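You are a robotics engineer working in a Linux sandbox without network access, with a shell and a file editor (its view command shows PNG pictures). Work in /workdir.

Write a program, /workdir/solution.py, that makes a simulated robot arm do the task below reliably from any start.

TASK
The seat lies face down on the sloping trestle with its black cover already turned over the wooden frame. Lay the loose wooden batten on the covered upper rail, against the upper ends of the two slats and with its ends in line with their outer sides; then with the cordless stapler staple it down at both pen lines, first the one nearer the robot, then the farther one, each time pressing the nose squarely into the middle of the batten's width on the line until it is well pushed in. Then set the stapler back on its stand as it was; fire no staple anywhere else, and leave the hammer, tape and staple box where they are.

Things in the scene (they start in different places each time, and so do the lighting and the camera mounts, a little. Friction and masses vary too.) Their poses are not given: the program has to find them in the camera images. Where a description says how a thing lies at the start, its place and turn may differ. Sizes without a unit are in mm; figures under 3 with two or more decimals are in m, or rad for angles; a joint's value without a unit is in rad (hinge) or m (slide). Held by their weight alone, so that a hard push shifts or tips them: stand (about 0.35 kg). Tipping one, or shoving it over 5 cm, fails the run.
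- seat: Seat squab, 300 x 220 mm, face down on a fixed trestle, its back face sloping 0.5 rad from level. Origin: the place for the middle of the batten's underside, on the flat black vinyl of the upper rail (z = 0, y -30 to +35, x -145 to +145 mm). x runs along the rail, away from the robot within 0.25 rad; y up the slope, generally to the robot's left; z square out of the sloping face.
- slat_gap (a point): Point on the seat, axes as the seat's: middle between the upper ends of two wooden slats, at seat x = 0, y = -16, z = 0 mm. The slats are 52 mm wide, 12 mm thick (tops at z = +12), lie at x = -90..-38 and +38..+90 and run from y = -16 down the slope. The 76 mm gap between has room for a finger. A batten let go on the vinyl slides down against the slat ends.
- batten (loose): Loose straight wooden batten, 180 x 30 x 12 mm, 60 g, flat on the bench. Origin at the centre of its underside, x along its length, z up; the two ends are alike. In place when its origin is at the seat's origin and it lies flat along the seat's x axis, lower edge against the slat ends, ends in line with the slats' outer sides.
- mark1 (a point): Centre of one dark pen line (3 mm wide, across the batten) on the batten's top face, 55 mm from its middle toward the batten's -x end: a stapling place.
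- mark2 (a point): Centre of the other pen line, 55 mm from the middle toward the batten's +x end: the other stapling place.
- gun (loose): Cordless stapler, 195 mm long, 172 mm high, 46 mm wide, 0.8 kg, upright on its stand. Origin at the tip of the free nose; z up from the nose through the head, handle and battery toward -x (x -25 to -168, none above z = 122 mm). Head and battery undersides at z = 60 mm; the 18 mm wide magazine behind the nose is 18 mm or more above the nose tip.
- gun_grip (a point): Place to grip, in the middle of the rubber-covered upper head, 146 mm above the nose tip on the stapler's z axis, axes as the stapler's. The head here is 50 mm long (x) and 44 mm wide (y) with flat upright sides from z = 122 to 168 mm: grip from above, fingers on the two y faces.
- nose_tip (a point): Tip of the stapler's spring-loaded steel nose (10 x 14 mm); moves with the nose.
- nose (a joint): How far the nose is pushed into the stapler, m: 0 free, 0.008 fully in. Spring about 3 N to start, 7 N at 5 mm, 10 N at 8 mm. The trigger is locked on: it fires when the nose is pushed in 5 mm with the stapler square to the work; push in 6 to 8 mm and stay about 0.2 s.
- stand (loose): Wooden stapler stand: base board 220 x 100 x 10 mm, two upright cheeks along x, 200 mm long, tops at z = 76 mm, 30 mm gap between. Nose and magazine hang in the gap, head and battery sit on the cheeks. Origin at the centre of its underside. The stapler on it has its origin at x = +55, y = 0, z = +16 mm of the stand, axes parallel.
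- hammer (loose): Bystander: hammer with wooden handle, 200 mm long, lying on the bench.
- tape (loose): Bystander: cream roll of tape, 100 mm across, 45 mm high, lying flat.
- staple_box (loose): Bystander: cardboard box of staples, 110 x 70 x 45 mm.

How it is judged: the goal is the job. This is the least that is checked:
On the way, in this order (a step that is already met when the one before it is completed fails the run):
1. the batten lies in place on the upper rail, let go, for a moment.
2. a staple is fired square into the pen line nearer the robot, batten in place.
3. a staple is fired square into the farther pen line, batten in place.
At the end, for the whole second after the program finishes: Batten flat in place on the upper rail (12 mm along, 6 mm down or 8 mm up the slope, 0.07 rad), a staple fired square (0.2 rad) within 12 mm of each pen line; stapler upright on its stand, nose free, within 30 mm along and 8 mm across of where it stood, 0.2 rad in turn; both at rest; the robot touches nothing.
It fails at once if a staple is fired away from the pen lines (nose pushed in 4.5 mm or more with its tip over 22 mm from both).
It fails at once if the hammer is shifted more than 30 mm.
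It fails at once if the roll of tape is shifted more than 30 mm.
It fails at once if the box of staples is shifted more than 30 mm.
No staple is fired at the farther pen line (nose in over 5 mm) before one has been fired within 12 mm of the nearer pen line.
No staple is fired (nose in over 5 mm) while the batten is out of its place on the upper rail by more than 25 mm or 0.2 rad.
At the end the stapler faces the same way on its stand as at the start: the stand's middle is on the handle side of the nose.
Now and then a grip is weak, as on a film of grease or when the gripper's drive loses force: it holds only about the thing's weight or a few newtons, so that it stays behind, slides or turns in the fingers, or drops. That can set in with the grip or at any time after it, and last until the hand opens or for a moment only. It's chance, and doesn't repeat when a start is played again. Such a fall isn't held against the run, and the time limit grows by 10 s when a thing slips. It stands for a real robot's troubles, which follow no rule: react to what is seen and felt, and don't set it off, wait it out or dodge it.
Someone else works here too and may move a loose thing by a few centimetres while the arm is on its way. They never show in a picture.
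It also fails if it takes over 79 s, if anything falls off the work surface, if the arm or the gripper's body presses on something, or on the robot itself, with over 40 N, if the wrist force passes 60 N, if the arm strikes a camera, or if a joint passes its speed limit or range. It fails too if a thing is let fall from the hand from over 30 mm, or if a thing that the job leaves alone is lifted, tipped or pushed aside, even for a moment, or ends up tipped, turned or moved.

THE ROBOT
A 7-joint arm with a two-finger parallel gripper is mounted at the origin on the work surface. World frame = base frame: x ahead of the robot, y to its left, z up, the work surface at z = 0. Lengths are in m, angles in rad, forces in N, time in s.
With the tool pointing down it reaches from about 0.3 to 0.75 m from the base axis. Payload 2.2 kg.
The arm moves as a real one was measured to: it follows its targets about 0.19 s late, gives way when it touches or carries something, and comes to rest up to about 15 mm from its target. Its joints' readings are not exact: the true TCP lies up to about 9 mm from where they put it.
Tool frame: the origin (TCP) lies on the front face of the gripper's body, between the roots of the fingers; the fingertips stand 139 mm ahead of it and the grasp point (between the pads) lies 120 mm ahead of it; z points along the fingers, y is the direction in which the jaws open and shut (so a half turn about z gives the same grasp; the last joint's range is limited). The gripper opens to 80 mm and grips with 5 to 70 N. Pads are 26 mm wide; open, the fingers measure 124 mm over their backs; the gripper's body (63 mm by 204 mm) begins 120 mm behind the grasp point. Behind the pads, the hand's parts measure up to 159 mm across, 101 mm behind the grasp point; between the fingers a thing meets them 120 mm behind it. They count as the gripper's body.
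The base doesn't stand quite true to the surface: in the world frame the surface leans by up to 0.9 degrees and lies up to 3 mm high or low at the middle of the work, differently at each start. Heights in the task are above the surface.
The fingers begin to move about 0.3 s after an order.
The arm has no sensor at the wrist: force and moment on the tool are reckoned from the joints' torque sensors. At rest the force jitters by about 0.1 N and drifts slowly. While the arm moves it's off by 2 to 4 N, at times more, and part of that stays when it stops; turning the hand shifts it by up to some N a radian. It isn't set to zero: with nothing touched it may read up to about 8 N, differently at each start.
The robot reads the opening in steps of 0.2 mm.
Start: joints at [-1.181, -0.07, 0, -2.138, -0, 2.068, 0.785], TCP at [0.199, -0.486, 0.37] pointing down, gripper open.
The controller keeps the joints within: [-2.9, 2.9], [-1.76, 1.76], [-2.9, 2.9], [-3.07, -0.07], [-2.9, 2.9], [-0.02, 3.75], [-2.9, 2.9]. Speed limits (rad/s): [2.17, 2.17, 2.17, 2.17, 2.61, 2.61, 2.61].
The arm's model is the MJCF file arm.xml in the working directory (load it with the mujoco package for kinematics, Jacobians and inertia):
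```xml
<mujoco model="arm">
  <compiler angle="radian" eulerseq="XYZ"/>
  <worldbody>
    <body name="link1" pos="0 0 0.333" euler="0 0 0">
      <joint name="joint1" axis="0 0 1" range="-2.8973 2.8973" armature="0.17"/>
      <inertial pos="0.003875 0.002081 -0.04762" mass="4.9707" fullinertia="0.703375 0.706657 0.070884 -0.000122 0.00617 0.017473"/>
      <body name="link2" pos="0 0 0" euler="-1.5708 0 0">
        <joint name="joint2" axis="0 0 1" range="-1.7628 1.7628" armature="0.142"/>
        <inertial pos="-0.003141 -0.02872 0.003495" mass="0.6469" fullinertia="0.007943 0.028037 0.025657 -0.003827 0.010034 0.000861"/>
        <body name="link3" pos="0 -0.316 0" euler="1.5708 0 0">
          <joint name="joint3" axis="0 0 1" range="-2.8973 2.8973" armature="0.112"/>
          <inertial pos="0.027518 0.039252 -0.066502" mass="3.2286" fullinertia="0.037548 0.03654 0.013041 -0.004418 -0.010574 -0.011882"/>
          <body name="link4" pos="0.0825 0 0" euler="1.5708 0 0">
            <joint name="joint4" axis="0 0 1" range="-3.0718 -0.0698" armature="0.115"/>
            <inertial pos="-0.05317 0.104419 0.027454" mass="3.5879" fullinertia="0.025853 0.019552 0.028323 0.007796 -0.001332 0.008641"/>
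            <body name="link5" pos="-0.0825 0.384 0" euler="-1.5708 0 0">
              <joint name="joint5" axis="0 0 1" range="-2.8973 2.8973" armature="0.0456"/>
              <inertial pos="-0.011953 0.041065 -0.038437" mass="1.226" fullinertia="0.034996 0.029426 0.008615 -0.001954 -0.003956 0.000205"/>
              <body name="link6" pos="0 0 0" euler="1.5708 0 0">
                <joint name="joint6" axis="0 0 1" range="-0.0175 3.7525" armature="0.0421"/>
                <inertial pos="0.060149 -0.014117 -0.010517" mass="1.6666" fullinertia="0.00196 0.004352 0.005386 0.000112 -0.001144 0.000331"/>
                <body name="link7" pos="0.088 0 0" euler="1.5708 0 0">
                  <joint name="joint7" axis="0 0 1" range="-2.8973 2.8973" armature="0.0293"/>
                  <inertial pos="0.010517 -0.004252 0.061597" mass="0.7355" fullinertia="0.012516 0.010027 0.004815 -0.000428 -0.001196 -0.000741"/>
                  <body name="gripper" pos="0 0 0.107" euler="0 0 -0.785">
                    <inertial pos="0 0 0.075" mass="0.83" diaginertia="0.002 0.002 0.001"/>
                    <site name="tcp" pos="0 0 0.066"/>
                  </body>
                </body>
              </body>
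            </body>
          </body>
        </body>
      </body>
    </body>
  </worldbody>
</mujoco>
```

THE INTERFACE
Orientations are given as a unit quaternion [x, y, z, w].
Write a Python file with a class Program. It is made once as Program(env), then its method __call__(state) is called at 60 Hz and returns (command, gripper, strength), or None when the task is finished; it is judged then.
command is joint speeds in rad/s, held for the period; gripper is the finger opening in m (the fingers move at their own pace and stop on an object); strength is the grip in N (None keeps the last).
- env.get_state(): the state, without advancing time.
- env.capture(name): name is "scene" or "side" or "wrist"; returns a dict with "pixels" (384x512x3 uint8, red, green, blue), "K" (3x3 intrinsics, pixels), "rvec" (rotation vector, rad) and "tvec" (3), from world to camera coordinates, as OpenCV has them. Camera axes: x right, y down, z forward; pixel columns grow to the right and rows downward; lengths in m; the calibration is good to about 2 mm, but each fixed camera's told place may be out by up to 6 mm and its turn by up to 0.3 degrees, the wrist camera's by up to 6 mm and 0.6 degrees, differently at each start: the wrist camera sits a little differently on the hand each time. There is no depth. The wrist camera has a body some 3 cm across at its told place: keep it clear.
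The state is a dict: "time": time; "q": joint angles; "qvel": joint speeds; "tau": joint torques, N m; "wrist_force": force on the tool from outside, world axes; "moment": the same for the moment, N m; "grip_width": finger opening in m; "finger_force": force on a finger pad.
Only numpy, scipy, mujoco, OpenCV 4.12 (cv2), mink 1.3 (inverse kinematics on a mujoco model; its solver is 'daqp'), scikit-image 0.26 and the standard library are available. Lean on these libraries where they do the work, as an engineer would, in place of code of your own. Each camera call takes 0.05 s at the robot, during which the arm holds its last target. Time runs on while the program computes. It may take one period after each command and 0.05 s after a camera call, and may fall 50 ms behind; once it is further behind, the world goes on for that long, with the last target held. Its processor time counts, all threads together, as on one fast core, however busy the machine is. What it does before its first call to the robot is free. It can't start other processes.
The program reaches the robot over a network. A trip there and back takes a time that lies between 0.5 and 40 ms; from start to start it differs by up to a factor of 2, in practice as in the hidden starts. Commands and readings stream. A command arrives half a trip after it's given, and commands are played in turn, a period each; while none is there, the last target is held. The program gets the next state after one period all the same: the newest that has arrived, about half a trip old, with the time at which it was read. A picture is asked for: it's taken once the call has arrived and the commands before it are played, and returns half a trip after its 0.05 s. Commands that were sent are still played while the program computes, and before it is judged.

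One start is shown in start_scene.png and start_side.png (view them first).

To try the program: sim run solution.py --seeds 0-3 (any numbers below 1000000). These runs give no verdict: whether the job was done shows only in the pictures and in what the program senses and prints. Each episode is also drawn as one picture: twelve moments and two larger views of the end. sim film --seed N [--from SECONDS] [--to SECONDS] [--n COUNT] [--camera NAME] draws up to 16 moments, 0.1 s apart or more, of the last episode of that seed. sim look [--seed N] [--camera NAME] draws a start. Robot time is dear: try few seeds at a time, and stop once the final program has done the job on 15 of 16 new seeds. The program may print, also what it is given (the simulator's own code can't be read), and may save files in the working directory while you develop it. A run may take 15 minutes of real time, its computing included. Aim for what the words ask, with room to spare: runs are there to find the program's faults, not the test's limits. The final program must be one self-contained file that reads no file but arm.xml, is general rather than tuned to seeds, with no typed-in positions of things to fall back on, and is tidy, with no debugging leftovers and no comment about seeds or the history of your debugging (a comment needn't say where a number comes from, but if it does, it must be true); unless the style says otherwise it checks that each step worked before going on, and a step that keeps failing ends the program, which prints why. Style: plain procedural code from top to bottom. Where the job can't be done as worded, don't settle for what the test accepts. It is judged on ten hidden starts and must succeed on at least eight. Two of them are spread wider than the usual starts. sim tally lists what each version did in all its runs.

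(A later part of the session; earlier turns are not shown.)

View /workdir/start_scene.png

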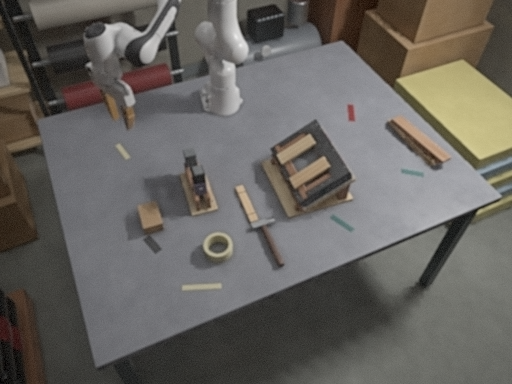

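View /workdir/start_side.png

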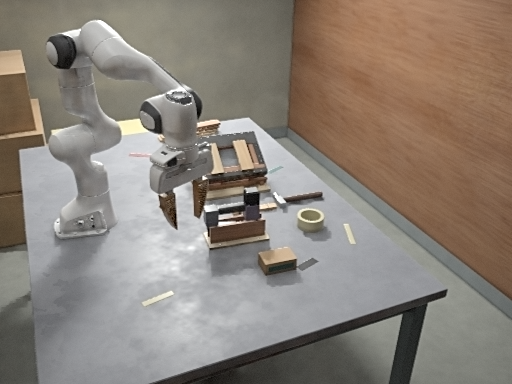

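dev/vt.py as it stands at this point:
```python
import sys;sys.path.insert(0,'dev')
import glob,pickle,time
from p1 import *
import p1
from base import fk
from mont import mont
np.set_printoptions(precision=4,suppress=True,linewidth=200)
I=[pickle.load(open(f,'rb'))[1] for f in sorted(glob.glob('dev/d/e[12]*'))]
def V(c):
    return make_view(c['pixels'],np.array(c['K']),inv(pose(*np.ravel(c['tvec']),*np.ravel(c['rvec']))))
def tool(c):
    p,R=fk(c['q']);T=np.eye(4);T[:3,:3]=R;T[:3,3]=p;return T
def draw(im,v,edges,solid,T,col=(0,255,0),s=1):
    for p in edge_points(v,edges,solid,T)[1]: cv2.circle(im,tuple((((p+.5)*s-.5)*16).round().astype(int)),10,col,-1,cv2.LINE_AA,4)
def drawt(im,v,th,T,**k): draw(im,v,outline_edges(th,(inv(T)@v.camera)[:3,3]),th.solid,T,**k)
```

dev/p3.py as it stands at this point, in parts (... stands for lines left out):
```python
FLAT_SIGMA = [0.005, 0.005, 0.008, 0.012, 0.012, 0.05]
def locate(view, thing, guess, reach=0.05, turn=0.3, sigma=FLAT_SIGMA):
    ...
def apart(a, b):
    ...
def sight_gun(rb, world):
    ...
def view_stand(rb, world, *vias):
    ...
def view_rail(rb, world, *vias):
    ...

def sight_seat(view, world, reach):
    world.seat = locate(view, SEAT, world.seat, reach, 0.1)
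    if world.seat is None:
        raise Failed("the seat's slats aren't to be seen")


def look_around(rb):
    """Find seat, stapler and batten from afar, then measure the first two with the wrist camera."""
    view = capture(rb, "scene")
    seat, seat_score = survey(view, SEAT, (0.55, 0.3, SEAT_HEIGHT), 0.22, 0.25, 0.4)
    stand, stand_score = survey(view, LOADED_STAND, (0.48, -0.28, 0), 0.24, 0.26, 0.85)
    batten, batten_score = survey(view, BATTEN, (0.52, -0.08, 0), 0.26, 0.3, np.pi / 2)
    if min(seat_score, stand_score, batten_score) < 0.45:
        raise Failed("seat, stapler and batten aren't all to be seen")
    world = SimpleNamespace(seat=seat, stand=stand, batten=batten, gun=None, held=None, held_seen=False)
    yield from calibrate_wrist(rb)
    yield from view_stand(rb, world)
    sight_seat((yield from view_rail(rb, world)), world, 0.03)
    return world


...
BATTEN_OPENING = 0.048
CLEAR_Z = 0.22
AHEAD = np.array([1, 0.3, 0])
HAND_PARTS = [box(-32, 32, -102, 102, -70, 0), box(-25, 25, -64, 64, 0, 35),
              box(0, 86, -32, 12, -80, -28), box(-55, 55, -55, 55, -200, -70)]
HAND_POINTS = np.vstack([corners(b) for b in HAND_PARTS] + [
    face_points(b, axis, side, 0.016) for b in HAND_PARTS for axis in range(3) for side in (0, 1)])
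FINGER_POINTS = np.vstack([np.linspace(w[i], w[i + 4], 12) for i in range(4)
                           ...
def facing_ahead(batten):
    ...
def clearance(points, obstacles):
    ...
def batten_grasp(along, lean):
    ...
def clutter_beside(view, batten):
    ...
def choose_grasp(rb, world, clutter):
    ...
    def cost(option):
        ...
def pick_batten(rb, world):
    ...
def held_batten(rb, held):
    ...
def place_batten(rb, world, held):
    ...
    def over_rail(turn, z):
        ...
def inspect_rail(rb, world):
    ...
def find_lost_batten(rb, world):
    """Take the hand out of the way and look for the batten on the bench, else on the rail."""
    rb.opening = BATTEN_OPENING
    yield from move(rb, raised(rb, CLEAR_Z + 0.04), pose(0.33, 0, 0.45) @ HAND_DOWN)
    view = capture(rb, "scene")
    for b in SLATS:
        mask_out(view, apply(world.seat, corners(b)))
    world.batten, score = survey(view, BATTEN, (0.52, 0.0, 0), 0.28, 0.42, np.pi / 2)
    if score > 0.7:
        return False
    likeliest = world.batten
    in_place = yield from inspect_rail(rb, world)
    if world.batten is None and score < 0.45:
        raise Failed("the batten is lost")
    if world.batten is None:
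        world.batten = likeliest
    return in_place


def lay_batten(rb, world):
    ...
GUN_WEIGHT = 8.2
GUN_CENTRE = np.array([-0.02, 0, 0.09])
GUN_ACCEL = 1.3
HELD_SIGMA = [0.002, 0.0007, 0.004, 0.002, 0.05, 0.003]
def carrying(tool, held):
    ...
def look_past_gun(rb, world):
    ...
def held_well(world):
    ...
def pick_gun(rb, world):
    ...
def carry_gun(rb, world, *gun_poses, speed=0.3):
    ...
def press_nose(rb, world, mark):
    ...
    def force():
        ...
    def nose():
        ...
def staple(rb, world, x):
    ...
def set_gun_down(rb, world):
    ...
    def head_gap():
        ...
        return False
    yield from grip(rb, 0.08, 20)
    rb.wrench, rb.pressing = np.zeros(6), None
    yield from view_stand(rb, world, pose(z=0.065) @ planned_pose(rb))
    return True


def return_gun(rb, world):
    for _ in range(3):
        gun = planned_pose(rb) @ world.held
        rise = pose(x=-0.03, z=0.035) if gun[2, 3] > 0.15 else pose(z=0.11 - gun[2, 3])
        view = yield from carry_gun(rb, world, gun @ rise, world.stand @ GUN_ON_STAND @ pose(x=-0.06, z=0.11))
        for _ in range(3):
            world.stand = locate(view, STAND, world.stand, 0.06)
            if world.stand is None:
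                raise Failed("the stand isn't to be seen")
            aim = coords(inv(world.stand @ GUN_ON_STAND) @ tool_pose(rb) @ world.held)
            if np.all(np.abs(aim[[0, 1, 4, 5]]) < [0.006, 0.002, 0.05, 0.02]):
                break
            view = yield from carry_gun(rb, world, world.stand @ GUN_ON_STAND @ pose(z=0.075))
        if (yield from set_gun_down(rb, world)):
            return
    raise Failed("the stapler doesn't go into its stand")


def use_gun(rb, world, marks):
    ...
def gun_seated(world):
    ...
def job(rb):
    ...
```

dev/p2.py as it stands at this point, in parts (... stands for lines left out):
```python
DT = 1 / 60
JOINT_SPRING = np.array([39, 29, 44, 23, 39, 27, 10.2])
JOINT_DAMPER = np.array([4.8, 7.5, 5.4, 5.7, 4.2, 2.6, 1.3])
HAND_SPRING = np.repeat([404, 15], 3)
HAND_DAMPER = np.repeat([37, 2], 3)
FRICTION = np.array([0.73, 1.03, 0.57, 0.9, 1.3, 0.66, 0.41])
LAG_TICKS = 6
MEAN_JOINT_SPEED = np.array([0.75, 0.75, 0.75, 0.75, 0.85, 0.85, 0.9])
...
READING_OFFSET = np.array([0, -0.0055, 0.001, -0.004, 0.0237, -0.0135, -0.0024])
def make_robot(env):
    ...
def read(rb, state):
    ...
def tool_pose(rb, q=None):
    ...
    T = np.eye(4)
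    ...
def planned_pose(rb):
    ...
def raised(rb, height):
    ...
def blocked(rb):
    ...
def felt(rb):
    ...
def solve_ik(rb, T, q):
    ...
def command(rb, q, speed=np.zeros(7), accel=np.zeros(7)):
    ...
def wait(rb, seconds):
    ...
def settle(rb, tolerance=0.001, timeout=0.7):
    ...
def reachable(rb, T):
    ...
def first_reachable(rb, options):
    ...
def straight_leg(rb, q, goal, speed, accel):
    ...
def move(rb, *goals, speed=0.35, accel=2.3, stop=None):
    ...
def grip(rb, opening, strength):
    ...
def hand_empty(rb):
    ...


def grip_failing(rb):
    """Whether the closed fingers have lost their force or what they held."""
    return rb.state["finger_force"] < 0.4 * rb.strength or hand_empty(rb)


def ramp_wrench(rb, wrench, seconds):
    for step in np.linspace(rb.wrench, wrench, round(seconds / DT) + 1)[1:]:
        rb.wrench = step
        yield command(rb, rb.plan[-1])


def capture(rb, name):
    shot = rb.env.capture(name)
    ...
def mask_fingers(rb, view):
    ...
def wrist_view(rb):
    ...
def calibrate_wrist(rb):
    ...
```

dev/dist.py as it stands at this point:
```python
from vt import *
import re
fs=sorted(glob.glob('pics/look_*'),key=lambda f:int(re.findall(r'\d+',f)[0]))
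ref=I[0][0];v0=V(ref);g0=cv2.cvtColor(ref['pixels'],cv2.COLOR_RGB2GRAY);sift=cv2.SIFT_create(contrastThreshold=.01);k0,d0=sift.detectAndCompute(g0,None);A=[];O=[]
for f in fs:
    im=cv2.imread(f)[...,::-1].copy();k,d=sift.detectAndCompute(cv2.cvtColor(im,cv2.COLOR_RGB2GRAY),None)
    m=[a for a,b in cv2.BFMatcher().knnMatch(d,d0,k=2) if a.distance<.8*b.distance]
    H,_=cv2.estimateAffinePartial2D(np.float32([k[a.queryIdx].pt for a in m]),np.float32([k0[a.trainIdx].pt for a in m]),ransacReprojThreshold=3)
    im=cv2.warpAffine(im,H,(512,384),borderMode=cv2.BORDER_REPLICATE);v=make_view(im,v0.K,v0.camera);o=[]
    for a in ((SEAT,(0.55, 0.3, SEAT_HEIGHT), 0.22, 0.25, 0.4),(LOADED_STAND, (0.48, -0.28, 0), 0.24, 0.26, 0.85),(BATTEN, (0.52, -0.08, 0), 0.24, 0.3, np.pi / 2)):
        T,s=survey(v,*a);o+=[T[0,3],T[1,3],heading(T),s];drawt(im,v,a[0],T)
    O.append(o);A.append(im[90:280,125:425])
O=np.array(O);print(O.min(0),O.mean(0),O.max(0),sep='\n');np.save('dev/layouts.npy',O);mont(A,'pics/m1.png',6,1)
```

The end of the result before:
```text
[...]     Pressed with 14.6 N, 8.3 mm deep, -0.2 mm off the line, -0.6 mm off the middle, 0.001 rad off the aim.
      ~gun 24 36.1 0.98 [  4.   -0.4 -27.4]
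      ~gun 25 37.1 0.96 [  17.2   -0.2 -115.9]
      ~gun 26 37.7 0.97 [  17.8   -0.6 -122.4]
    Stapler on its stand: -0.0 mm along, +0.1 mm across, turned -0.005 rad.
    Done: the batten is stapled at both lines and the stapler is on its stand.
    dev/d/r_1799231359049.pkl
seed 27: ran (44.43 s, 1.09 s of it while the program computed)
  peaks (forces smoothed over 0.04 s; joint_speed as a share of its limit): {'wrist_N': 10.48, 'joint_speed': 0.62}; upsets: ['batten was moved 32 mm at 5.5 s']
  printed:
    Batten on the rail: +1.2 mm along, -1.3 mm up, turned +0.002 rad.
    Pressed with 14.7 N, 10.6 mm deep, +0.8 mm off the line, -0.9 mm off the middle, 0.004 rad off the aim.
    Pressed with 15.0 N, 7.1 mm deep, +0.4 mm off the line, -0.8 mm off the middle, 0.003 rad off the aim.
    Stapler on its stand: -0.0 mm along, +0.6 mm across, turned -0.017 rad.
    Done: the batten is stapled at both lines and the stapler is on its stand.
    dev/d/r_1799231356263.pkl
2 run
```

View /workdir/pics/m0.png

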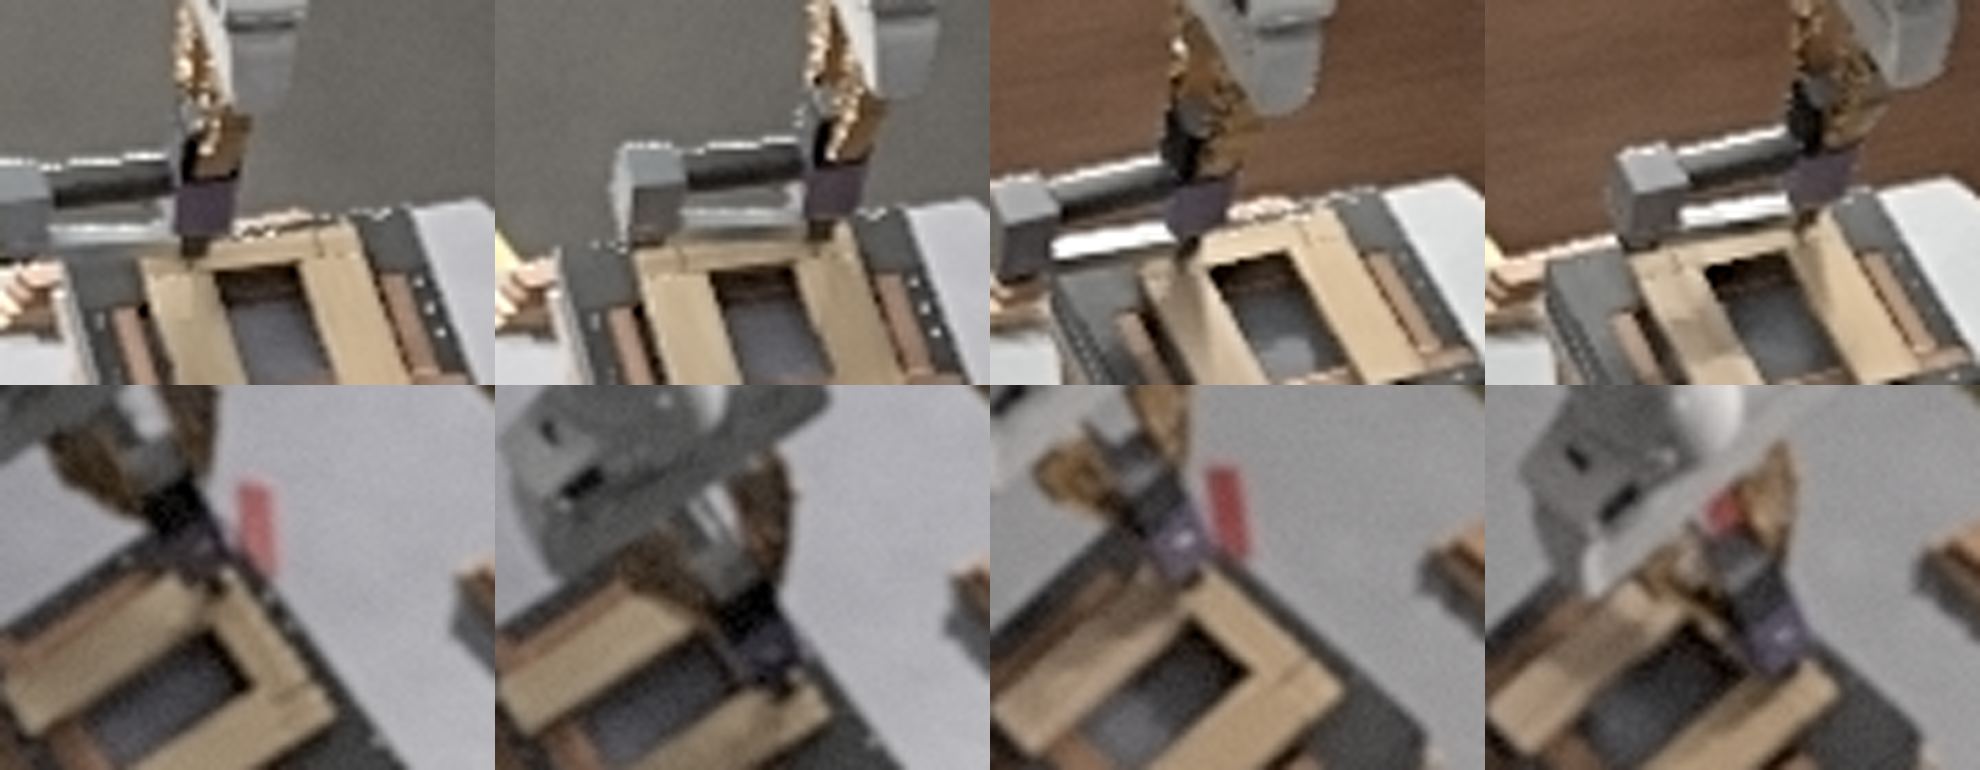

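```bash
cd /workdir; cat dev/p1.py dev/p2.py dev/p3.py dev/prog.py > solution.py; wc -l solution.py; awk 'length>120' solution.py; sed -n 1,560p solution.py
```

```text
1125 solution.py
"""Lay a batten on a seat's upper rail, staple it at both pen lines, put the stapler back.

Poses are 4x4 matrices; units are m, rad, N and s. Every step that takes robot time is a
generator that yields one command per control period. job() at the end is the whole task.
"""
import itertools
from collections import deque
from types import SimpleNamespace

import cv2
import mink
import mujoco
import numpy as np
from scipy.interpolate import CubicSpline
from scipy.optimize import least_squares
from scipy.spatial.transform import Rotation

cv2.setNumThreads(1)


class Failed(Exception):
    """The job can't go on; the message says why."""


class Dropped(Exception):
    """The stapler has left the hand."""


# ---------------------------------------------------------------- geometry

def pose(x=0.0, y=0.0, z=0.0, rx=0.0, ry=0.0, rz=0.0):
    T = np.eye(4)
    T[:3, :3] = cv2.Rodrigues(np.array([rx, ry, rz], float))[0]
    T[:3, 3] = x, y, z
    return T


def coords(T):
    """The six arguments of pose() that give T."""
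    return np.r_[T[:3, 3], Rotation.from_matrix(T[:3, :3]).as_rotvec()]


inv = np.linalg.inv


def apply(T, points):
    return points @ T[:3, :3].T + T[:3, 3]


def heading(T):
    return np.arctan2(T[1, 0], T[0, 0])


def box(x0, x1, y0, y1, z0, z1):
    """Lowest and highest corner of a box whose limits are given in mm."""
    return np.array([[x0, y0, z0], [x1, y1, z1]]) / 1000


def edge(start, end, inside, kind):
    """An edge given in mm, a point on its inner side, and how that side differs in a picture."""
    return *(np.array([start, end, inside]) / 1000), kind


def corners(b):
    return np.array(list(itertools.product(*b.T)))


def face_points(b, axis, side, spacing):
    """A grid of points over one face of a box."""
    counts = np.maximum(np.round((b[1] - b[0]) / spacing), 1).astype(int)
    ticks = [lo + (np.arange(n) + 0.5) / n * (hi - lo) for lo, hi, n in zip(*b, counts)]
    ticks[axis] = [b[side, axis]]
    return np.stack(np.meshgrid(*ticks), -1).reshape(-1, 3)


def hidden(points, eye, boxes):
    """Which points have one of the boxes between them and the eye."""
    rays = points - eye + 1e-9
    blocked = np.zeros(len(points), bool)
    for b in boxes:
        t0, t1 = (b[0] - eye) / rays, (b[1] - eye) / rays
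        enter, leave = np.minimum(t0, t1).max(1), np.maximum(t0, t1).min(1)
        blocked |= (enter < leave - 1e-4) & (enter < 0.995)
    return blocked


# ---------------------------------------------------------------- the things, as boxes
# paint: (box, woodiness, darkness, weight) for the coarse search, None meaning "either".
# outlines: (box, kind of edge) for the fine fit. solid: what hides things or is in the way.

SLOPE = 0.5
SEAT_HEIGHT = 0.17
MARK_X = 0.055
BATTEN_TOP = 0.012
GUN_ON_STAND = pose(x=0.055, z=0.016)
TIP_Z = 0.139
HAND_DOWN = pose(rx=np.pi)
GUN_GRIP = np.array([0, 0, 0.146])
GUN_GRASP = pose(*GUN_GRIP) @ HAND_DOWN @ pose(z=-0.120)

PLANK = box(-90, 90, -15, 15, 0, 12)
BATTEN = SimpleNamespace(
    name="batten", solid=[PLANK], outlines=[(PLANK, "wood")], spacing=0.008,
    edges=[edge((x + s, -12, 12), (x + s, 12, 12), (x + 5 * s, 0, 12), "key")
           for x in (-55, 55) for s in (-1.6, 1.6)],
    paint=[(box(-88, 88, -11, 11, 12, 12), 1, 0, 3),
           (box(-90, 90, 24, 32, 6, 6), 0, None, 1), (box(-90, 90, -32, -24, 6, 6), 0, None, 1),
           (box(98, 106, -15, 15, 6, 6), 0, None, 0.5), (box(-106, -98, -15, 15, 6, 6), 0, None, 0.5)])

SLATS = [box(-90, -38, -168, -16, 0, 12), box(38, 90, -168, -16, 0, 12)]
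SEAT = SimpleNamespace(
    name="seat", solid=SLATS, outlines=[(b, "light") for b in SLATS], edges=[], spacing=0.012,
    paint=[(SLATS[0], 1, 0, 1), (SLATS[1], 1, 0, 1),
           (box(-145, 145, 17, 33, 0, 0), 0, 1, 1), (box(-90, 90, -12, 10, 0, 0), 0, 1, 0.5),
           (box(-32, 32, -115, -20, 0, 0), 0, None, 0.5),
           (box(127, 147, -150, 15, 0, 0), 0, 1, 0.5), (box(-147, -127, -150, 15, 0, 0), 0, 1, 0.5)])
SEAT_BULK = box(-160, 160, -200, 45, -150, -6)

CAP = box(-19.7, 19.7, -16.8, 16.8, 171, 172)
UPPER_HEAD = box(-25, 25, -22, 22, 122, 168)
LOWER_HEAD = box(-25, 25, -23, 23, 60, 122)
HANDLE = box(-126, -25, -15, 15, 95, 118)
BATTERY = box(-168, -126, -23, 23, 60, 122)
GUN = SimpleNamespace(
    name="stapler", solid=[CAP, UPPER_HEAD, LOWER_HEAD, HANDLE, BATTERY], spacing=0.007,
    outlines=[],
    edges=[edge((19.7, -14, 170), (19.7, 14, 170), (0, 0, 172), "key"),
           edge((-19.7, -14, 172), (-19.7, 14, 172), (0, 0, 172), "key"),
           edge((-17, -16.8, 172), (17, -16.8, 172), (0, 0, 172), "light"),
           edge((-17, 16.8, 172), (17, 16.8, 172), (0, 0, 172), "light"),
           edge((25.1, -18, 125), (25.1, 18, 125), (25, 0, 90), "key"),
           edge((25.1, -18, 60), (25.1, 18, 60), (25, 0, 90), "any"),
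           edge((25.1, -21.3, 64), (25.1, -21.3, 120), (25, 0, 90), "any"),
           edge((-30, -15.1, 112), (-120, -15.1, 112), (-80, 0, 112), "any"),
           edge((-30, 15.1, 112), (-120, 15.1, 112), (-80, 0, 112), "any")],
    paint=[(CAP, 0, 0, 1), (UPPER_HEAD, 0, 1, 1), (LOWER_HEAD, 0, None, 0.5), (HANDLE, 0, 1, 1),
           (BATTERY, 0, None, 0.5)])

BOARD = box(-110, 110, -50, 50, 0, 10)
CHEEKS = [box(-100, 100, 15, 27, 10, 76), box(-100, 100, -27, -15, 10, 76)]
STAND = SimpleNamespace(
    name="stand", solid=[BOARD] + CHEEKS, outlines=[(BOARD, "wood")], edges=[], spacing=0.01,
    paint=[(box(-108, 108, 29, 48, 10, 10), 1, None, 1), (box(-108, 108, -48, -29, 10, 10), 1, None, 1),
           (CHEEKS[0], 1, None, 0.5), (CHEEKS[1], 1, None, 0.5),
           (box(-110, 110, 58, 68, 5, 5), 0, None, 0.7), (box(-110, 110, -68, -58, 5, 5), 0, None, 0.7),
           (box(118, 128, -50, 50, 5, 5), 0, None, 0.7), (box(-128, -118, -50, 50, 5, 5), 0, None, 0.3)])

LOADED_STAND = SimpleNamespace(
    name="stapler's stand", edges=[], spacing=0.01,
    solid=STAND.solid + [apply(GUN_ON_STAND, b) for b in GUN.solid],
    outlines=STAND.outlines + [(apply(GUN_ON_STAND, CAP), "light")],
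    paint=STAND.paint + [(apply(GUN_ON_STAND, b), *rest) for b, *rest in GUN.paint])


def finger_wedge(width, side):
    """Corners of one finger in the tool frame."""
    profile = [(0, TIP_Z), (0.002, TIP_Z), (0, 0.03), (0.034, 0.03)]
    return np.array([[x, side * (width / 2 + y), z] for y, z in profile for x in (-0.013, 0.013)])


# ---------------------------------------------------------------- vision

def make_view(pixels, K, camera):
    """A picture with its camera pose and maps (0 to 1) of how wooden and how dark it looks."""
    rgb = pixels.astype(np.float32)
    sample = rgb[::8, ::8].reshape(-1, 3) + 1
    grey = sample[np.ptp(sample, axis=1) < 0.16 * sample.max(1)]
    bench = np.percentile(grey if len(grey) > 50 else sample, 70, axis=0)
    rgb = cv2.GaussianBlur(rgb * (128 / bench).astype(np.float32), (0, 0), 0.7)
    red, green, blue = cv2.split(rgb)
    light = (red + green + blue) / 3
    wood = np.clip(((red - blue) / (light + 20) - 0.06) / 0.14, 0, 1)
    wood *= np.clip(((red - green) / (light + 20) - 0.005) / 0.04, 0, 1)
    dark = np.clip((90 - light) / 30, 0, 1)
    return SimpleNamespace(rgb=rgb, wood=wood, dark=dark, K=K, camera=camera,
                           free=np.ones(light.shape, np.uint8))


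def to_pixels(view, points):
    """Pixels of points that are given in the camera frame."""
    return points[..., :2] / np.maximum(points[..., 2:], 0.01) * np.diag(view.K)[:2] + view.K[:2, 2]


def mask_out(view, points):
    """Mark the convex hull of world points as a part of the picture not to be used."""
    hull = cv2.convexHull(to_pixels(view, apply(inv(view.camera), points)).round().astype(np.int32))
    cv2.fillConvexPoly(view.free, hull, 0)
    cv2.polylines(view.free, [hull], True, 0, 7)


def sample(image, pixels):
    pixels = pixels.astype(np.float32)
    return cv2.remap(image, pixels[..., 0], pixels[..., 1], cv2.INTER_LINEAR)


def search(view, thing, guess, shifts, turns):
    """Best match (pose, score up to 1) among turns of guess about its z and shifts in its frame."""
    channels = [np.where(view.free, m - 0.5, 0).astype(np.float32) for m in (view.wood, view.dark)]
    maps = cv2.merge(channels)
    seen_from = inv(view.camera) @ guess
    offsets = (shifts @ seen_from[:3, :3].T).astype(np.float32)
    points, weights = painted_points(thing, inv(seen_from)[:3, 3])
    best = -np.inf, None
    for turn in turns:
        turned = apply(seen_from @ pose(rz=turn), points).astype(np.float32)
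        scores = sample(maps, to_pixels(view, turned + offsets[:, None])).reshape(len(shifts), -1) @ weights
        i = scores.argmax()
        if scores[i] > best[0]:
            best = scores[i], guess @ pose(*shifts[i], rz=turn)
    return best[1], best[0]


def painted_points(thing, eye):
    """Visible points of a thing and the weight of the wood map and the dark map at each."""
    points, weights = [], []
    for b, wood, dark, weight in thing.paint:
        faces = [(axis, int(eye[axis] > b[1, axis])) for axis in range(3)
                 if not b[0, axis] <= eye[axis] <= b[1, axis] and (axis == 2 or b[1, 2] > b[0, 2])]
        p = np.vstack([face_points(b, axis, side, thing.spacing) for axis, side in faces])
        p = p[~hidden(p, eye, thing.solid)]
        p = p[np.linspace(0, len(p) - 1, min(len(p), 24)).astype(int)]
        signs = [2 * wood - 1, 0 if dark is None else dark - 0.5]
        points.append(p)
        weights.append(np.tile(signs, (len(p), 1)) * weight / max(len(p), 6))
    weights = np.vstack(weights).ravel()
    return np.vstack(points), (2 * weights / np.abs(weights).sum()).astype(np.float32)


def grid(half_x, half_y, step):
    xs, ys = (np.arange(-int(h / step), int(h / step) + 1) * step for h in (half_x, half_y))
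    return np.stack(np.meshgrid(xs, ys, [0.0]), -1).reshape(-1, 3)


def search_near(view, thing, guess, reach, turn):
    """Coarse, then finer search within reach and turn of guess."""
    found, _ = search(view, thing, guess, grid(reach, reach, 0.008), np.linspace(-turn, turn, 2 * int(turn / 0.1) + 1))
    return search(view, thing, found, grid(0.008, 0.008, 0.002), np.linspace(-0.09, 0.09, 7))


def outline_edges(thing, eye):
    """A thing's own edges and the rims of its boxes' tops, less those a visible side face blurs."""
    edges = list(thing.edges)
    for b, kind in thing.outlines:
        for across, side in itertools.product((0, 1), (0, 1)):
            ends = b.copy()
            ends[:, across], ends[:, 2] = b[side, across], b[1, 2]
            ends[:, 1 - across] += 0.003, -0.003
            ray = eye - ends.mean(0)
            face_angle = max(ray[across] * (2 * side - 1), 0) * (b[1, 2] - b[0, 2]) / (ray @ ray)
            if face_angle < 0.008:
                ends[:, 2] -= (face_angle > 0) * (b[1, 2] - b[0, 2]) / 2
                edges.append((*ends, np.r_[b.mean(0)[:2], ends[0, 2]], kind))
    return edges


def edge_points(view, edges, solid, T):
    """Points every few pixels along the usable edges, with outward image normals and kinds."""
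    seen_from = inv(view.camera) @ T
    points, normals, kinds = [], [], []
    for a, b, inside, kind in edges:
        pa, pb, pin = to_pixels(view, apply(seen_from, np.array([a, b, inside])))
        length = np.linalg.norm(pb - pa) + 1e-9
        n = int(np.clip(length / 2, 2, 32))
        normal = np.array([pb[1] - pa[1], pa[0] - pb[0]]) / length
        points.append(np.linspace(a, b, n))
        normals.append(np.tile(normal * np.sign(normal @ (pa - pin)), (n, 1)))
        kinds += [kind] * n
    points, normals, kinds = np.vstack(points), np.vstack(normals), np.array(kinds)
    pixels = to_pixels(view, apply(seen_from, points))
    usable = np.all((pixels > 4) & (pixels < np.array(view.free.shape[::-1]) - 5), axis=1)
    usable &= (sample(view.free, pixels[None])[0] > 0) & ~hidden(points, inv(seen_from)[:3, 3], solid)
    return points[usable], pixels[usable], normals[usable], kinds[usable]


def edge_strength(fall, kinds):
    """How well a fall in colour from inside to outside suits each kind of edge; kinds must broadcast."""
    red, green, blue = np.moveaxis(fall, -1, 0)
    light, warm = (red + green + blue) / 3, 2 * (red - blue)
    strengths = {"wood": warm + 0.15 * light, "light": light, "key": light, "any": np.hypot(light, warm)}
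    return np.select([np.broadcast_to(kinds == k, light.shape) for k in strengths], list(strengths.values()))


def edge_response(view, pixels, normals, kinds, reach):
    """The edge strength at -reach..reach pixels outward of each point."""
    line = pixels[:, None] + np.arange(-reach - 1, reach + 2)[:, None] * normals[:, None]
    along = normals[:, None, ::-1] * [1.5, -1.5]
    rgb = (sample(view.rgb, line - along) + sample(view.rgb, line) + sample(view.rgb, line + along)) / 3
    return edge_strength(rgb[:, :-2] - rgb[:, 2:], kinds[:, None])


def fit_edges(view, edges, solid, guess, sigma, reaches, pivot):
    """Refine a pose on the picture's edges; sigma is how far each coord may be off, about pivot.

    Returns the pose, the share of the usable edge points that were found where it puts them,
    and the same for the key edges alone, which must show clearly.
    """
    def change(x):
        T = pose(*x * sigma)
        T[:3, 3] += pivot - T[:3, :3] @ pivot
        return T

    seen_from = inv(view.camera) @ guess
    x = np.zeros(6)
    for reach in reaches:
        points, pixels, normals, kinds = edge_points(view, edges, solid, guess @ change(x))
        if len(points) < 15:
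            return guess, 0.0, 0.0
        response = edge_response(view, pixels, normals, kinds, reach)
        offsets = np.arange(-reach, reach + 1)
        peak = (response * np.exp(-0.5 * (offsets / reach) ** 2))[:, 1:-1].argmax(1) + 1
        before, top, after = (response[np.arange(len(peak)), peak + d] for d in (-1, 0, 1))
        shift = np.clip(0.5 * (before - after) / np.minimum(before - 2 * top + after, -1e-3), -1, 1)
        found = pixels + normals * (offsets[peak] + shift)[:, None]
        weight = np.clip(top / 15, 0, 1)

        def misses(x):
            moved = to_pixels(view, apply(seen_from @ change(x), points))
            return ((moved - found) * normals).sum(1)

        scale = reach / 4
        x = least_squares(lambda x: np.r_[weight * scale * np.arcsinh(misses(x) / scale), 1.5 * x],
                          x, method="lm", ftol=1e-3).x
    good = (np.abs(misses(x)) < 1.3) & (top > 6)
    keys = (good & (top > 14))[kinds == "key"]
    return guess @ change(x), good.mean(), keys.mean() if len(keys) else 0.0


def fit(view, thing, guess, sigma, reach=0.009, pivot=np.zeros(3)):
    """fit_edges() for a thing whose outline is within about reach of where guess puts it."""
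    eye = (inv(guess) @ view.camera)[:3, 3]
    pixels = max(int(reach * view.K[0, 0] / np.linalg.norm(eye)), 4)
    reaches = pixels, max(pixels // 2, 3), 4, 3
    return fit_edges(view, outline_edges(thing, eye), thing.solid, guess, sigma, reaches, pivot)


def slide_edges(view, edges, solid, guesses, shifts):
    """The pose, among the guesses shifted in their own frames, whose edges best meet the picture's."""
    rgb = cv2.GaussianBlur(view.rgb, (0, 0), 1.2)
    best = -np.inf, guesses[0]
    for guess in guesses:
        points, _, normals, kinds = (a[::2] for a in edge_points(view, edges, solid, guess))
        if len(points) < 15:
            continue
        pixels = to_pixels(view, apply(inv(view.camera) @ guess, points + shifts[:, None]))
        fall = sample(rgb, pixels - 2 * normals) - sample(rgb, pixels + 2 * normals)
        scores = np.clip(edge_strength(fall, kinds), -5, 18).mean(1)
        if scores.max() > best[0]:
            best = scores.max(), guess @ pose(*shifts[scores.argmax()])
    return best[1]


def finger_edges(width):
    edges = []
    for side in (-1, 1):
        y = side * (500 * width + 0.35)
        inside = (0, y + 5 * side, 100)
        edges += [edge((12, y, 139), (-12, y, 139), inside, "any"),
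                  edge((-13, y, 137), (-13, y, 60), inside, "any"),
                  edge((13, y + 3 * side, 135), (13, y + 16 * side, 95), inside, "any")]
    return edges


def fit_fingers(view, tool, width):
    """Where the hand appears to be in a wrist picture, and the share of its edges found."""
    edges, eye = finger_edges(width), (inv(tool) @ view.camera)[:3, 3]
    shifts = np.array(list(itertools.product(np.linspace(-0.009, 0.009, 13), repeat=3)))
    rough = slide_edges(view, edges, [], [tool], shifts)
    return fit_edges(view, edges, [], rough, [0.004] * 3 + [0.005] * 3, (5, 3, 3), eye)[:2]


def survey(view, thing, middle, half_x, half_y, turn):
    """Find a thing anywhere in a stretch of the bench, from a fixed camera's picture."""
    slope = pose(rx=SLOPE if thing is SEAT else 0)
    step = 0.008 if thing is BATTEN else 0.014
    tries = []
    for yaw in np.linspace(-turn, turn, 2 * int(turn / 0.12) + 1):
        start = pose(*middle, rz=yaw) @ slope
        tries.append(search(view, thing, start, grid(half_x, half_y, step) @ start[:3, :3], [0]))
    found = max(tries, key=lambda t: t[1])[0]
    return search(view, thing, found, grid(0.012, 0.012, 0.003) @ slope[:3, :3], np.linspace(-0.09, 0.09, 7))


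# ---------------------------------------------------------------- the arm
# The arm's servo acts as springs and dampers in the joints and at the hand, with dry friction
# in every joint. These figures were fitted to recorded motions.

DT = 1 / 60
JOINT_SPRING = np.array([39, 29, 44, 23, 39, 27, 10.2])
JOINT_DAMPER = np.array([4.8, 7.5, 5.4, 5.7, 4.2, 2.6, 1.3])
HAND_SPRING = np.repeat([404, 15], 3)
HAND_DAMPER = np.repeat([37, 2], 3)
FRICTION = np.array([0.73, 1.03, 0.57, 0.9, 1.3, 0.66, 0.41])
LAG_TICKS = 6
MEAN_JOINT_SPEED = np.array([0.75, 0.75, 0.75, 0.75, 0.85, 0.85, 0.9])
# What the joint readings lack, fitted to wrist pictures of the same things from many poses.
READING_OFFSET = np.array([0, -0.0055, 0.001, -0.004, 0.0237, -0.0135, -0.0024])


def make_robot(env):
    model = mujoco.MjModel.from_xml_path("arm.xml")
    model.jnt_range += [0.08, -0.08]
    return SimpleNamespace(
        env=env, model=model, data=mujoco.MjData(model), config=mink.Configuration(model),
        limits=[mink.ConfigurationLimit(model)],
        state=None, q=None, target=None, plan=deque(maxlen=LAG_TICKS), error=np.zeros(7),
        trim=np.zeros(7), pressing=None, slide=np.zeros(7), wrench=np.zeros(6),
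        forces=deque(maxlen=6), opening=0.08, strength=20.0, mount_fix=np.eye(4))


def read(rb, state):
    rb.state = state
    rb.q = np.asarray(state["q"]) + READING_OFFSET
    rb.forces.append(state["wrist_force"])
    if rb.target is None:
        rb.target = rb.q.copy()
        rb.plan.append(rb.q)


def tool_pose(rb, q=None):
    """The tool's pose at q, or where it is now."""
    rb.data.qpos[:] = rb.q if q is None else q
    mujoco.mj_kinematics(rb.model, rb.data)
    T = np.eye(4)
    T[:3, :3], T[:3, 3] = rb.data.site_xmat[0].reshape(3, 3), rb.data.site_xpos[0]
    return T


def planned_pose(rb):
    return tool_pose(rb, rb.plan[-1])


def raised(rb, height):
    """The planned pose, lifted if need be until the fingertips are at a height."""
    here = planned_pose(rb)
    return pose(z=max(height - (here @ pose(z=TIP_Z))[2, 3], 0)) @ here


def blocked(rb):
    """Whether something keeps the hand from advancing as far as it has been sent."""
    return (inv(tool_pose(rb)) @ tool_pose(rb, rb.plan[0]))[2, 3] > 0.012


def felt(rb):
    """Force on the tool, lightly smoothed."""
    return np.mean(rb.forces, axis=0)


def solve_ik(rb, T, q):
    """Joint angles near q that put the tool at T, or None if there are none."""
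    rb.config.update(q)
    hand = mink.FrameTask("tcp", "site", position_cost=1.0, orientation_cost=0.4, lm_damping=0.5)
    hand.set_target(mink.SE3.from_matrix(T))
    elbow = mink.PostureTask(rb.model, cost=[0, 0, 0.003, 0, 0, 0, 0], gain=0.1)
    elbow.set_target(np.zeros(7))
    for _ in range(40):
        step = mink.solve_ik(rb.config, [hand, elbow], 1.0, "daqp", damping=1e-5, limits=rb.limits)
        rb.config.integrate_inplace(step, 1.0)
        if np.abs(hand.compute_error(rb.config)).max() < 1e-4:
            return rb.config.q
    return None


def command(rb, q, speed=np.zeros(7), accel=np.zeros(7)):
    """One period's command: the servo target that makes the arm follow q and exert rb.wrench.

    Errors aren't corrected along the direction rb.pressing, so that the arm gives way there.
    """
    rb.error = rb.plan[0] - rb.q
    rb.plan.append(q)
    model, data = rb.model, rb.data
    data.qpos[:] = q
    mujoco.mj_forward(model, data)
    J, inertial = np.zeros((6, 7)), np.zeros(7)
    mujoco.mj_jacSite(model, data, J[:3], J[3:], 0)
    mujoco.mj_mulM(model, data, inertial, accel)
    spring = np.diag(JOINT_SPRING) + J.T @ (HAND_SPRING[:, None] * J)
    damper = np.diag(JOINT_DAMPER) + J.T @ (HAND_DAMPER[:, None] * J)
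    error = urge = rb.error
    if rb.pressing is not None:
        inward = np.linalg.pinv(J)[:, :3] @ rb.pressing
        error = error - inward * (rb.pressing @ J[:3] @ error)
        urge = error + 0.002 * inward
    pull = spring @ error / (1 + (np.abs(speed).max() / 0.3) ** 2)
    rb.trim = np.clip(rb.trim + 3.0 * DT * pull, -4, 4)
    rb.slide += 0.5 * (np.tanh(speed / 0.01 + np.clip(urge / 0.0012, -2, 2)) - rb.slide)
    torque = inertial + damper @ speed + 0.9 * FRICTION * rb.slide + 0.8 * pull + rb.trim + J.T @ rb.wrench
    rate = np.clip((q + np.linalg.solve(spring, torque) - rb.target) / DT, -2.0, 2.0)
    rb.target = rb.target + rate * DT
    return rate, rb.opening, rb.strength


def wait(rb, seconds):
    for _ in range(round(seconds / DT)):
        yield command(rb, rb.plan[-1])


def settle(rb, tolerance=0.001, timeout=0.7):
    """Wait until the fingertips have come to rest where they were sent."""
    for tick in range(round(timeout / DT)):
        miss = inv(planned_pose(rb) @ pose(z=TIP_Z)) @ tool_pose(rb) @ pose(z=TIP_Z)
        if tick >= LAG_TICKS and np.linalg.norm(miss[:3, 3]) < tolerance and np.abs(rb.state["qvel"]).max() < 0.02:
            return
        yield command(rb, rb.plan[-1])


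def reachable(rb, T):
    """Whether the tool can be at T with the elbow still well bent."""
    bearing = np.arctan2(T[1, 3], T[0, 3])
    wrist = (bearing + 0.785 - heading(T) + np.pi) % (2 * np.pi) - np.pi
    q = solve_ik(rb, T, np.array([bearing, 0.3, 0, -1.8, 0, 2.1, np.clip(wrist, -2.8, 2.8)]))
    return q is not None and q[3] < -0.8


def first_reachable(rb, options):
    """The first of the tool poses that is comfortably in reach, else the last one."""
    return next((T for T in options if reachable(rb, T)), options[-1])


def straight_leg(rb, q, goal, speed, accel):
    """Joint path (over 0..1, relative to q) and duration of a straight move of the fingertips."""
    start, end = tool_pose(rb, q) @ pose(z=TIP_Z), goal @ pose(z=TIP_Z)
    shift, between = end[:3, 3] - start[:3, 3], inv(start) @ end
    twist = heading(between)
    last_joint = q[6] + twist + np.arctan2(end[1, 3], end[0, 3]) - np.arctan2(start[1, 3], start[0, 3])
    if abs(twist) > 1 and abs(last_joint) > 2.9:
        twist -= 2 * np.pi * np.sign(last_joint)
    tilt = coords(between @ pose(rz=-twist))[3:]
    length = np.linalg.norm(shift)
    shares = np.linspace(0, 1, 2 + int(length / 0.06 + np.linalg.norm(tilt) / 0.3 + abs(twist) / 0.5))
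    nodes = [q]
    for s in shares[1:]:
        T = pose(*s * shift) @ start @ pose(0, 0, 0, *s * tilt) @ pose(z=-TIP_Z, rz=s * twist)
        nodes.append(solve_ik(rb, T, nodes[-1]))
        if nodes[-1] is None:
            raise Failed(f"the arm can't reach {np.round(T[:3, 3], 3)}")
    turning = (np.abs(np.diff(nodes, axis=0)) / MEAN_JOINT_SPEED).max() * (len(nodes) - 1)
    duration = max(0.2 + length / speed, np.sqrt(5.8 * length / accel), turning, 0.9 * np.sqrt(turning))
    return CubicSpline(shares, np.array(nodes) - q), duration


def move(rb, *goals, speed=0.35, accel=2.3, stop=None):
    """Take the tool through the goals, rounding the corners. True if stop() cut it short."""
    q, legs, begin = rb.plan[-1], [], 0.0
    for goal in goals:
        path, duration = straight_leg(rb, q, goal, speed, accel)
        if legs:
            begin += legs[-1][2] - 0.4 * min(duration, legs[-1][2])
        legs.append((path, begin, duration))
        q = q + path(1.0)
    times = np.arange(0, begin + duration + 2 * DT, DT)
    track = np.tile(rb.plan[-1], (len(times), 1))
    for path, begin, duration in legs:
        u = np.clip((times - begin) / duration, 0, 1)
        track += path(u ** 3 * (10 - 15 * u + 6 * u * u))
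    spline, clock, pace, slowing = CubicSpline(times, track), 0.0, 1.0, 0.0
    while clock < times[-1] and pace > 0:
        if not slowing and stop and stop():
            slowing = 1 / (0.1 + 0.4 * np.abs(spline(clock, 1)).max())
        pace = max(pace - slowing * DT, 0)
        clock = min(clock + pace * DT, times[-1])
```

```bash
cd /workdir; python - <<'E'
import re
def rep(s,a,b):
    assert a in s,a
    return s.replace(a,b)
s=open('solution.py').read()
s=re.sub(r'name="[^"]+", ','',s)
s=rep(s,'''    blocked = np.zeros(len(points), bool)''','''    behind = np.zeros(len(points), bool)''');s=rep(s,"blocked |= (enter","behind |= (enter");s=rep(s,"    return blocked\n","    return behind\n")
s=rep(s,'''    sample = rgb[::8, ::8].reshape(-1, 3) + 1
    grey = sample[np.ptp(sample, axis=1) < 0.16 * sample.max(1)]
    bench = np.percentile(grey if len(grey) > 50 else sample, 70, axis=0)''','''    colours = rgb[::8, ::8].reshape(-1, 3) + 1
    grey = colours[np.ptp(colours, axis=1) < 0.16 * colours.max(1)]
    bench = np.percentile(grey if len(grey) > 50 else colours, 70, axis=0)''')
s=rep(s,'''# outlines: (box, kind of edge) for the fine fit. solid: what hides things or is in the way.
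''','''# outlines: (box, kind of edge) and edges: single edges, for the fine fit. Inside an edge it is
# browner ("wood"), brighter ("light", and "key" for the telling ones) or just different ("any").
# solid: what hides things or is in the way.
''')
s=rep(s,"BATTERY], spacing=0.007,\n    outlines=[],\n","BATTERY], outlines=[], spacing=0.007,\n")
s=rep(s," error=np.zeros(7),","");s=rep(s,"    rb.error = rb.plan[0] - rb.q\n","    error = urge = rb.plan[0] - rb.q\n");s=rep(s,"    error = urge = rb.error\n","")
s=rep(s,'''def make_robot(env):
''','''def make_robot(env):
    """The robot's state: plan holds the latest planned joint angles, the oldest being due now."""
''')
s=rep(s,'''def finger_edges(width):
''','''def finger_edges(width):
    """Tip, rear inner and front outer edge of each finger, in the tool frame."""
''')
s=rep(s,'''def look_around(rb):''','''def survey_batten(view, seat):
    """The likeliest batten on the bench in front of the robot, and its score."""
    for b in SLATS:
        mask_out(view, apply(seat, corners(b)))
    return survey(view, BATTEN, (0.52, 0.0, 0), 0.28, 0.42, np.pi / 2)


def look_around(rb):''')
s=rep(s,"survey(view, BATTEN, (0.52, -0.08, 0), 0.26, 0.3, np.pi / 2)","survey_batten(view, seat)")
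s=rep(s,'''    view = capture(rb, "scene")
    for b in SLATS:
        mask_out(view, apply(world.seat, corners(b)))
    world.batten, score = survey(view, BATTEN, (0.52, 0.0, 0), 0.28, 0.42, np.pi / 2)
''','''    world.batten, score = survey_batten(capture(rb, "scene"), world.seat)
''')
s=rep(s,"look for the batten on the bench, else on the rail.","look on the bench, then the rail. True if it fell into place.")
s=rep(s,"def ramp_wrench(rb, wrench, seconds):\n",'def ramp_wrench(rb, wrench, seconds):\n    """Change gradually the force and moment that the tool exerts."""\n')
s=rep(s,"def return_gun(rb, world):\n",'def return_gun(rb, world):\n    """Bring the stapler over its stand, line it up by sight and set it down."""\n')
open('solution.py','w').write(s)
t=open('dev/dist.py').read().replace("from vt import *","from vt import *\nsys.path.insert(0,'.');import solution as So").replace("T,s=survey(v,*a);","T,s=So.survey_batten(v,Ts) if a[0] is BATTEN else survey(v,*a);Ts=T if a[0] is SEAT else Ts;").replace("np.save('dev/layouts.npy',O)","print(abs(O-np.load('dev/layouts.npy')).max(0))")
open('dev/dist2.py','w').write(t)
E
python dev/dist2.py; sim run solution.py --seeds 2000-2007 | grep -v printed | sed 's/(forces smoothed.*limit)//' | tee dev/f1.txt
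```

```text
[ 0.4066  0.118  -0.2124  0.6432  0.3282 -0.445  -0.2743  0.7119  0.4069 -0.232  -1.6008  0.8569]
[ 0.5442  0.2655 -0.0224  0.7823  0.4536 -0.3329 -0.0592  0.8083  0.5498 -0.1143 -0.0242  0.9552]
[ 0.6786  0.3633  0.214   0.9032  0.5987 -0.2044  0.1214  0.9027  0.6648  0.011   1.6308  0.9873]
[0. 0. 0. 0. 0. 0. 0. 0. 0. 0. 0. 0.]
seed 2000: ran (43.34 s, 0.95 s of it while the program computed)
  peaks : {'wrist_N': 11.07, 'joint_speed': 0.53}; upsets: ['batten was moved 18 mm at 5.3 s']
    Batten on the rail: +1.4 mm along, -1.0 mm up, turned -0.002 rad.
    Pressed with 14.9 N, 9.9 mm deep, +0.7 mm off the line, -0.8 mm off the middle, 0.003 rad off the aim.
    Pressed with 14.7 N, 9.5 mm deep, +0.2 mm off the line, -0.6 mm off the middle, 0.001 rad off the aim.
    Stapler on its stand: -0.1 mm along, -0.6 mm across, turned +0.030 rad.
    Done: the batten is stapled at both lines and the stapler is on its stand.
seed 2001: ran (41.61 s, 0.94 s of it while the program computed)
  peaks : {'wrist_N': 11.46, 'joint_speed': 0.48}
    Batten on the rail: -0.5 mm along, -0.6 mm up, turned -0.005 rad.
    Pressed with 14.4 N, 6.4 mm deep, +0.5 mm off the line, -0.6 mm off the middle, 0.000 rad off the aim.
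    Pressed with 14.0 N, 6.7 mm deep, +0.5 mm off the line, -0.7 mm off the middle, 0.000 rad off the aim.
    Stapler on its stand: -0.1 mm along, +0.0 mm across, turned +0.001 rad.
    Done: the batten is stapled at both lines and the stapler is on its stand.
seed 2002: ran (42.59 s, 0.94 s of it while the program computed)
  peaks : {'wrist_N': 10.95, 'joint_speed': 0.58}
    Batten on the rail: +0.3 mm along, -0.8 mm up, turned +0.003 rad.
    Pressed with 15.2 N, 9.6 mm deep, +0.2 mm off the line, +0.4 mm off the middle, 0.002 rad off the aim.
    Pressed with 14.5 N, 7.8 mm deep, +0.2 mm off the line, -0.4 mm off the middle, 0.000 rad off the aim.
    Stapler on its stand: +0.0 mm along, +0.2 mm across, turned -0.012 rad.
    Done: the batten is stapled at both lines and the stapler is on its stand.
seed 2003: ran (45.99 s, 1.04 s of it while the program computed)
  peaks : {'wrist_N': 10.29, 'joint_speed': 0.64}
    Batten on the rail: +1.3 mm along, -0.5 mm up, turned +0.001 rad.
    Pressed with 14.8 N, 10.4 mm deep, +0.5 mm off the line, -0.7 mm off the middle, 0.008 rad off the aim.
    Pressed with 15.0 N, 9.1 mm deep, -0.3 mm off the line, -0.7 mm off the middle, 0.000 rad off the aim.
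    Stapler on its stand: -0.1 mm along, -0.0 mm across, turned -0.002 rad.
    Done: the batten is stapled at both lines and the stapler is on its stand.
seed 2004: ran (42.46 s, 0.94 s of it while the program computed)
  peaks : {'wrist_N': 11.77, 'joint_speed': 0.65}; upsets: ['batten was moved 35 mm at 5.2 s']
    Batten on the rail: +0.1 mm along, -0.9 mm up, turned -0.003 rad.
    Pressed with 14.6 N, 8.7 mm deep, +0.3 mm off the line, +0.3 mm off the middle, 0.000 rad off the aim.
    Pressed with 14.8 N, 9.7 mm deep, +0.5 mm off the line, -0.5 mm off the middle, 0.001 rad off the aim.
    Stapler on its stand: -0.0 mm along, -0.0 mm across, turned -0.003 rad.
    Done: the batten is stapled at both lines and the stapler is on its stand.
seed 2005: ran (44.33 s, 0.89 s of it while the program computed)
  peaks : {'wrist_N': 11.17, 'joint_speed': 0.63}; upsets: ['batten was moved 27 mm at 6.1 s']
    Batten on the rail: +1.5 mm along, -0.9 mm up, turned +0.000 rad.
    Pressed with 14.2 N, 9.1 mm deep, +0.3 mm off the line, -0.6 mm off the middle, 0.002 rad off the aim.
    Pressed with 15.2 N, 9.0 mm deep, +0.4 mm off the line, -1.0 mm off the middle, 0.001 rad off the aim.
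    Stapler on its stand: -0.0 mm along, +0.5 mm across, turned -0.008 rad.
    Done: the batten is stapled at both lines and the stapler is on its stand.
seed 2006: ran (43.46 s, 0.9 s of it while the program computed)
  peaks : {'wrist_N': 11.55, 'joint_speed': 0.64}; upsets: ['batten was moved 24 mm at 5.8 s']
    Batten on the rail: +1.1 mm along, -0.5 mm up, turned +0.002 rad.
    Pressed with 14.0 N, 9.8 mm deep, -0.1 mm off the line, -0.9 mm off the middle, 0.002 rad off the aim.
    Pressed with 14.6 N, 8.2 mm deep, -0.4 mm off the line, -0.9 mm off the middle, 0.003 rad off the aim.
    Stapler on its stand: -0.0 mm along, +0.0 mm across, turned +0.000 rad.
    Done: the batten is stapled at both lines and the stapler is on its stand.
seed 2007: ran (44.35 s, 0.93 s of it while the program computed)
  peaks : {'wrist_N': 11.55, 'joint_speed': 0.53}; upsets: ['batten was moved 34 mm at 5.5 s']
    Batten on the rail: +1.3 mm along, -0.5 mm up, turned +0.002 rad.
    Pressed with 14.8 N, 10.8 mm deep, +0.4 mm off the line, -1.0 mm off the middle, 0.003 rad off the aim.
    Pressed with 14.9 N, 9.3 mm deep, -0.5 mm off the line, -0.2 mm off the middle, 0.002 rad off the aim.
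    Stapler on its stand: +0.1 mm along, +0.5 mm across, turned -0.008 rad.
    Done: the batten is stapled at both lines and the stapler is on its stand.
seed 2000 drawn, picture: /workdir/pics/film_58_2000.png
seed 2001 drawn, picture: /workdir/pics/film_58_2001.png
seed 2002 drawn, picture: /workdir/pics/film_58_2002.png
seed 2003 drawn, picture: /workdir/pics/film_58_2003.png
seed 2004 drawn, picture: /workdir/pics/film_58_2004.png
seed 2005 drawn, picture: /workdir/pics/film_58_2005.png
seed 2006 drawn, picture: /workdir/pics/film_58_2006.png
seed 2007 drawn, picture: /workdir/pics/film_58_2007.png
8 run
```

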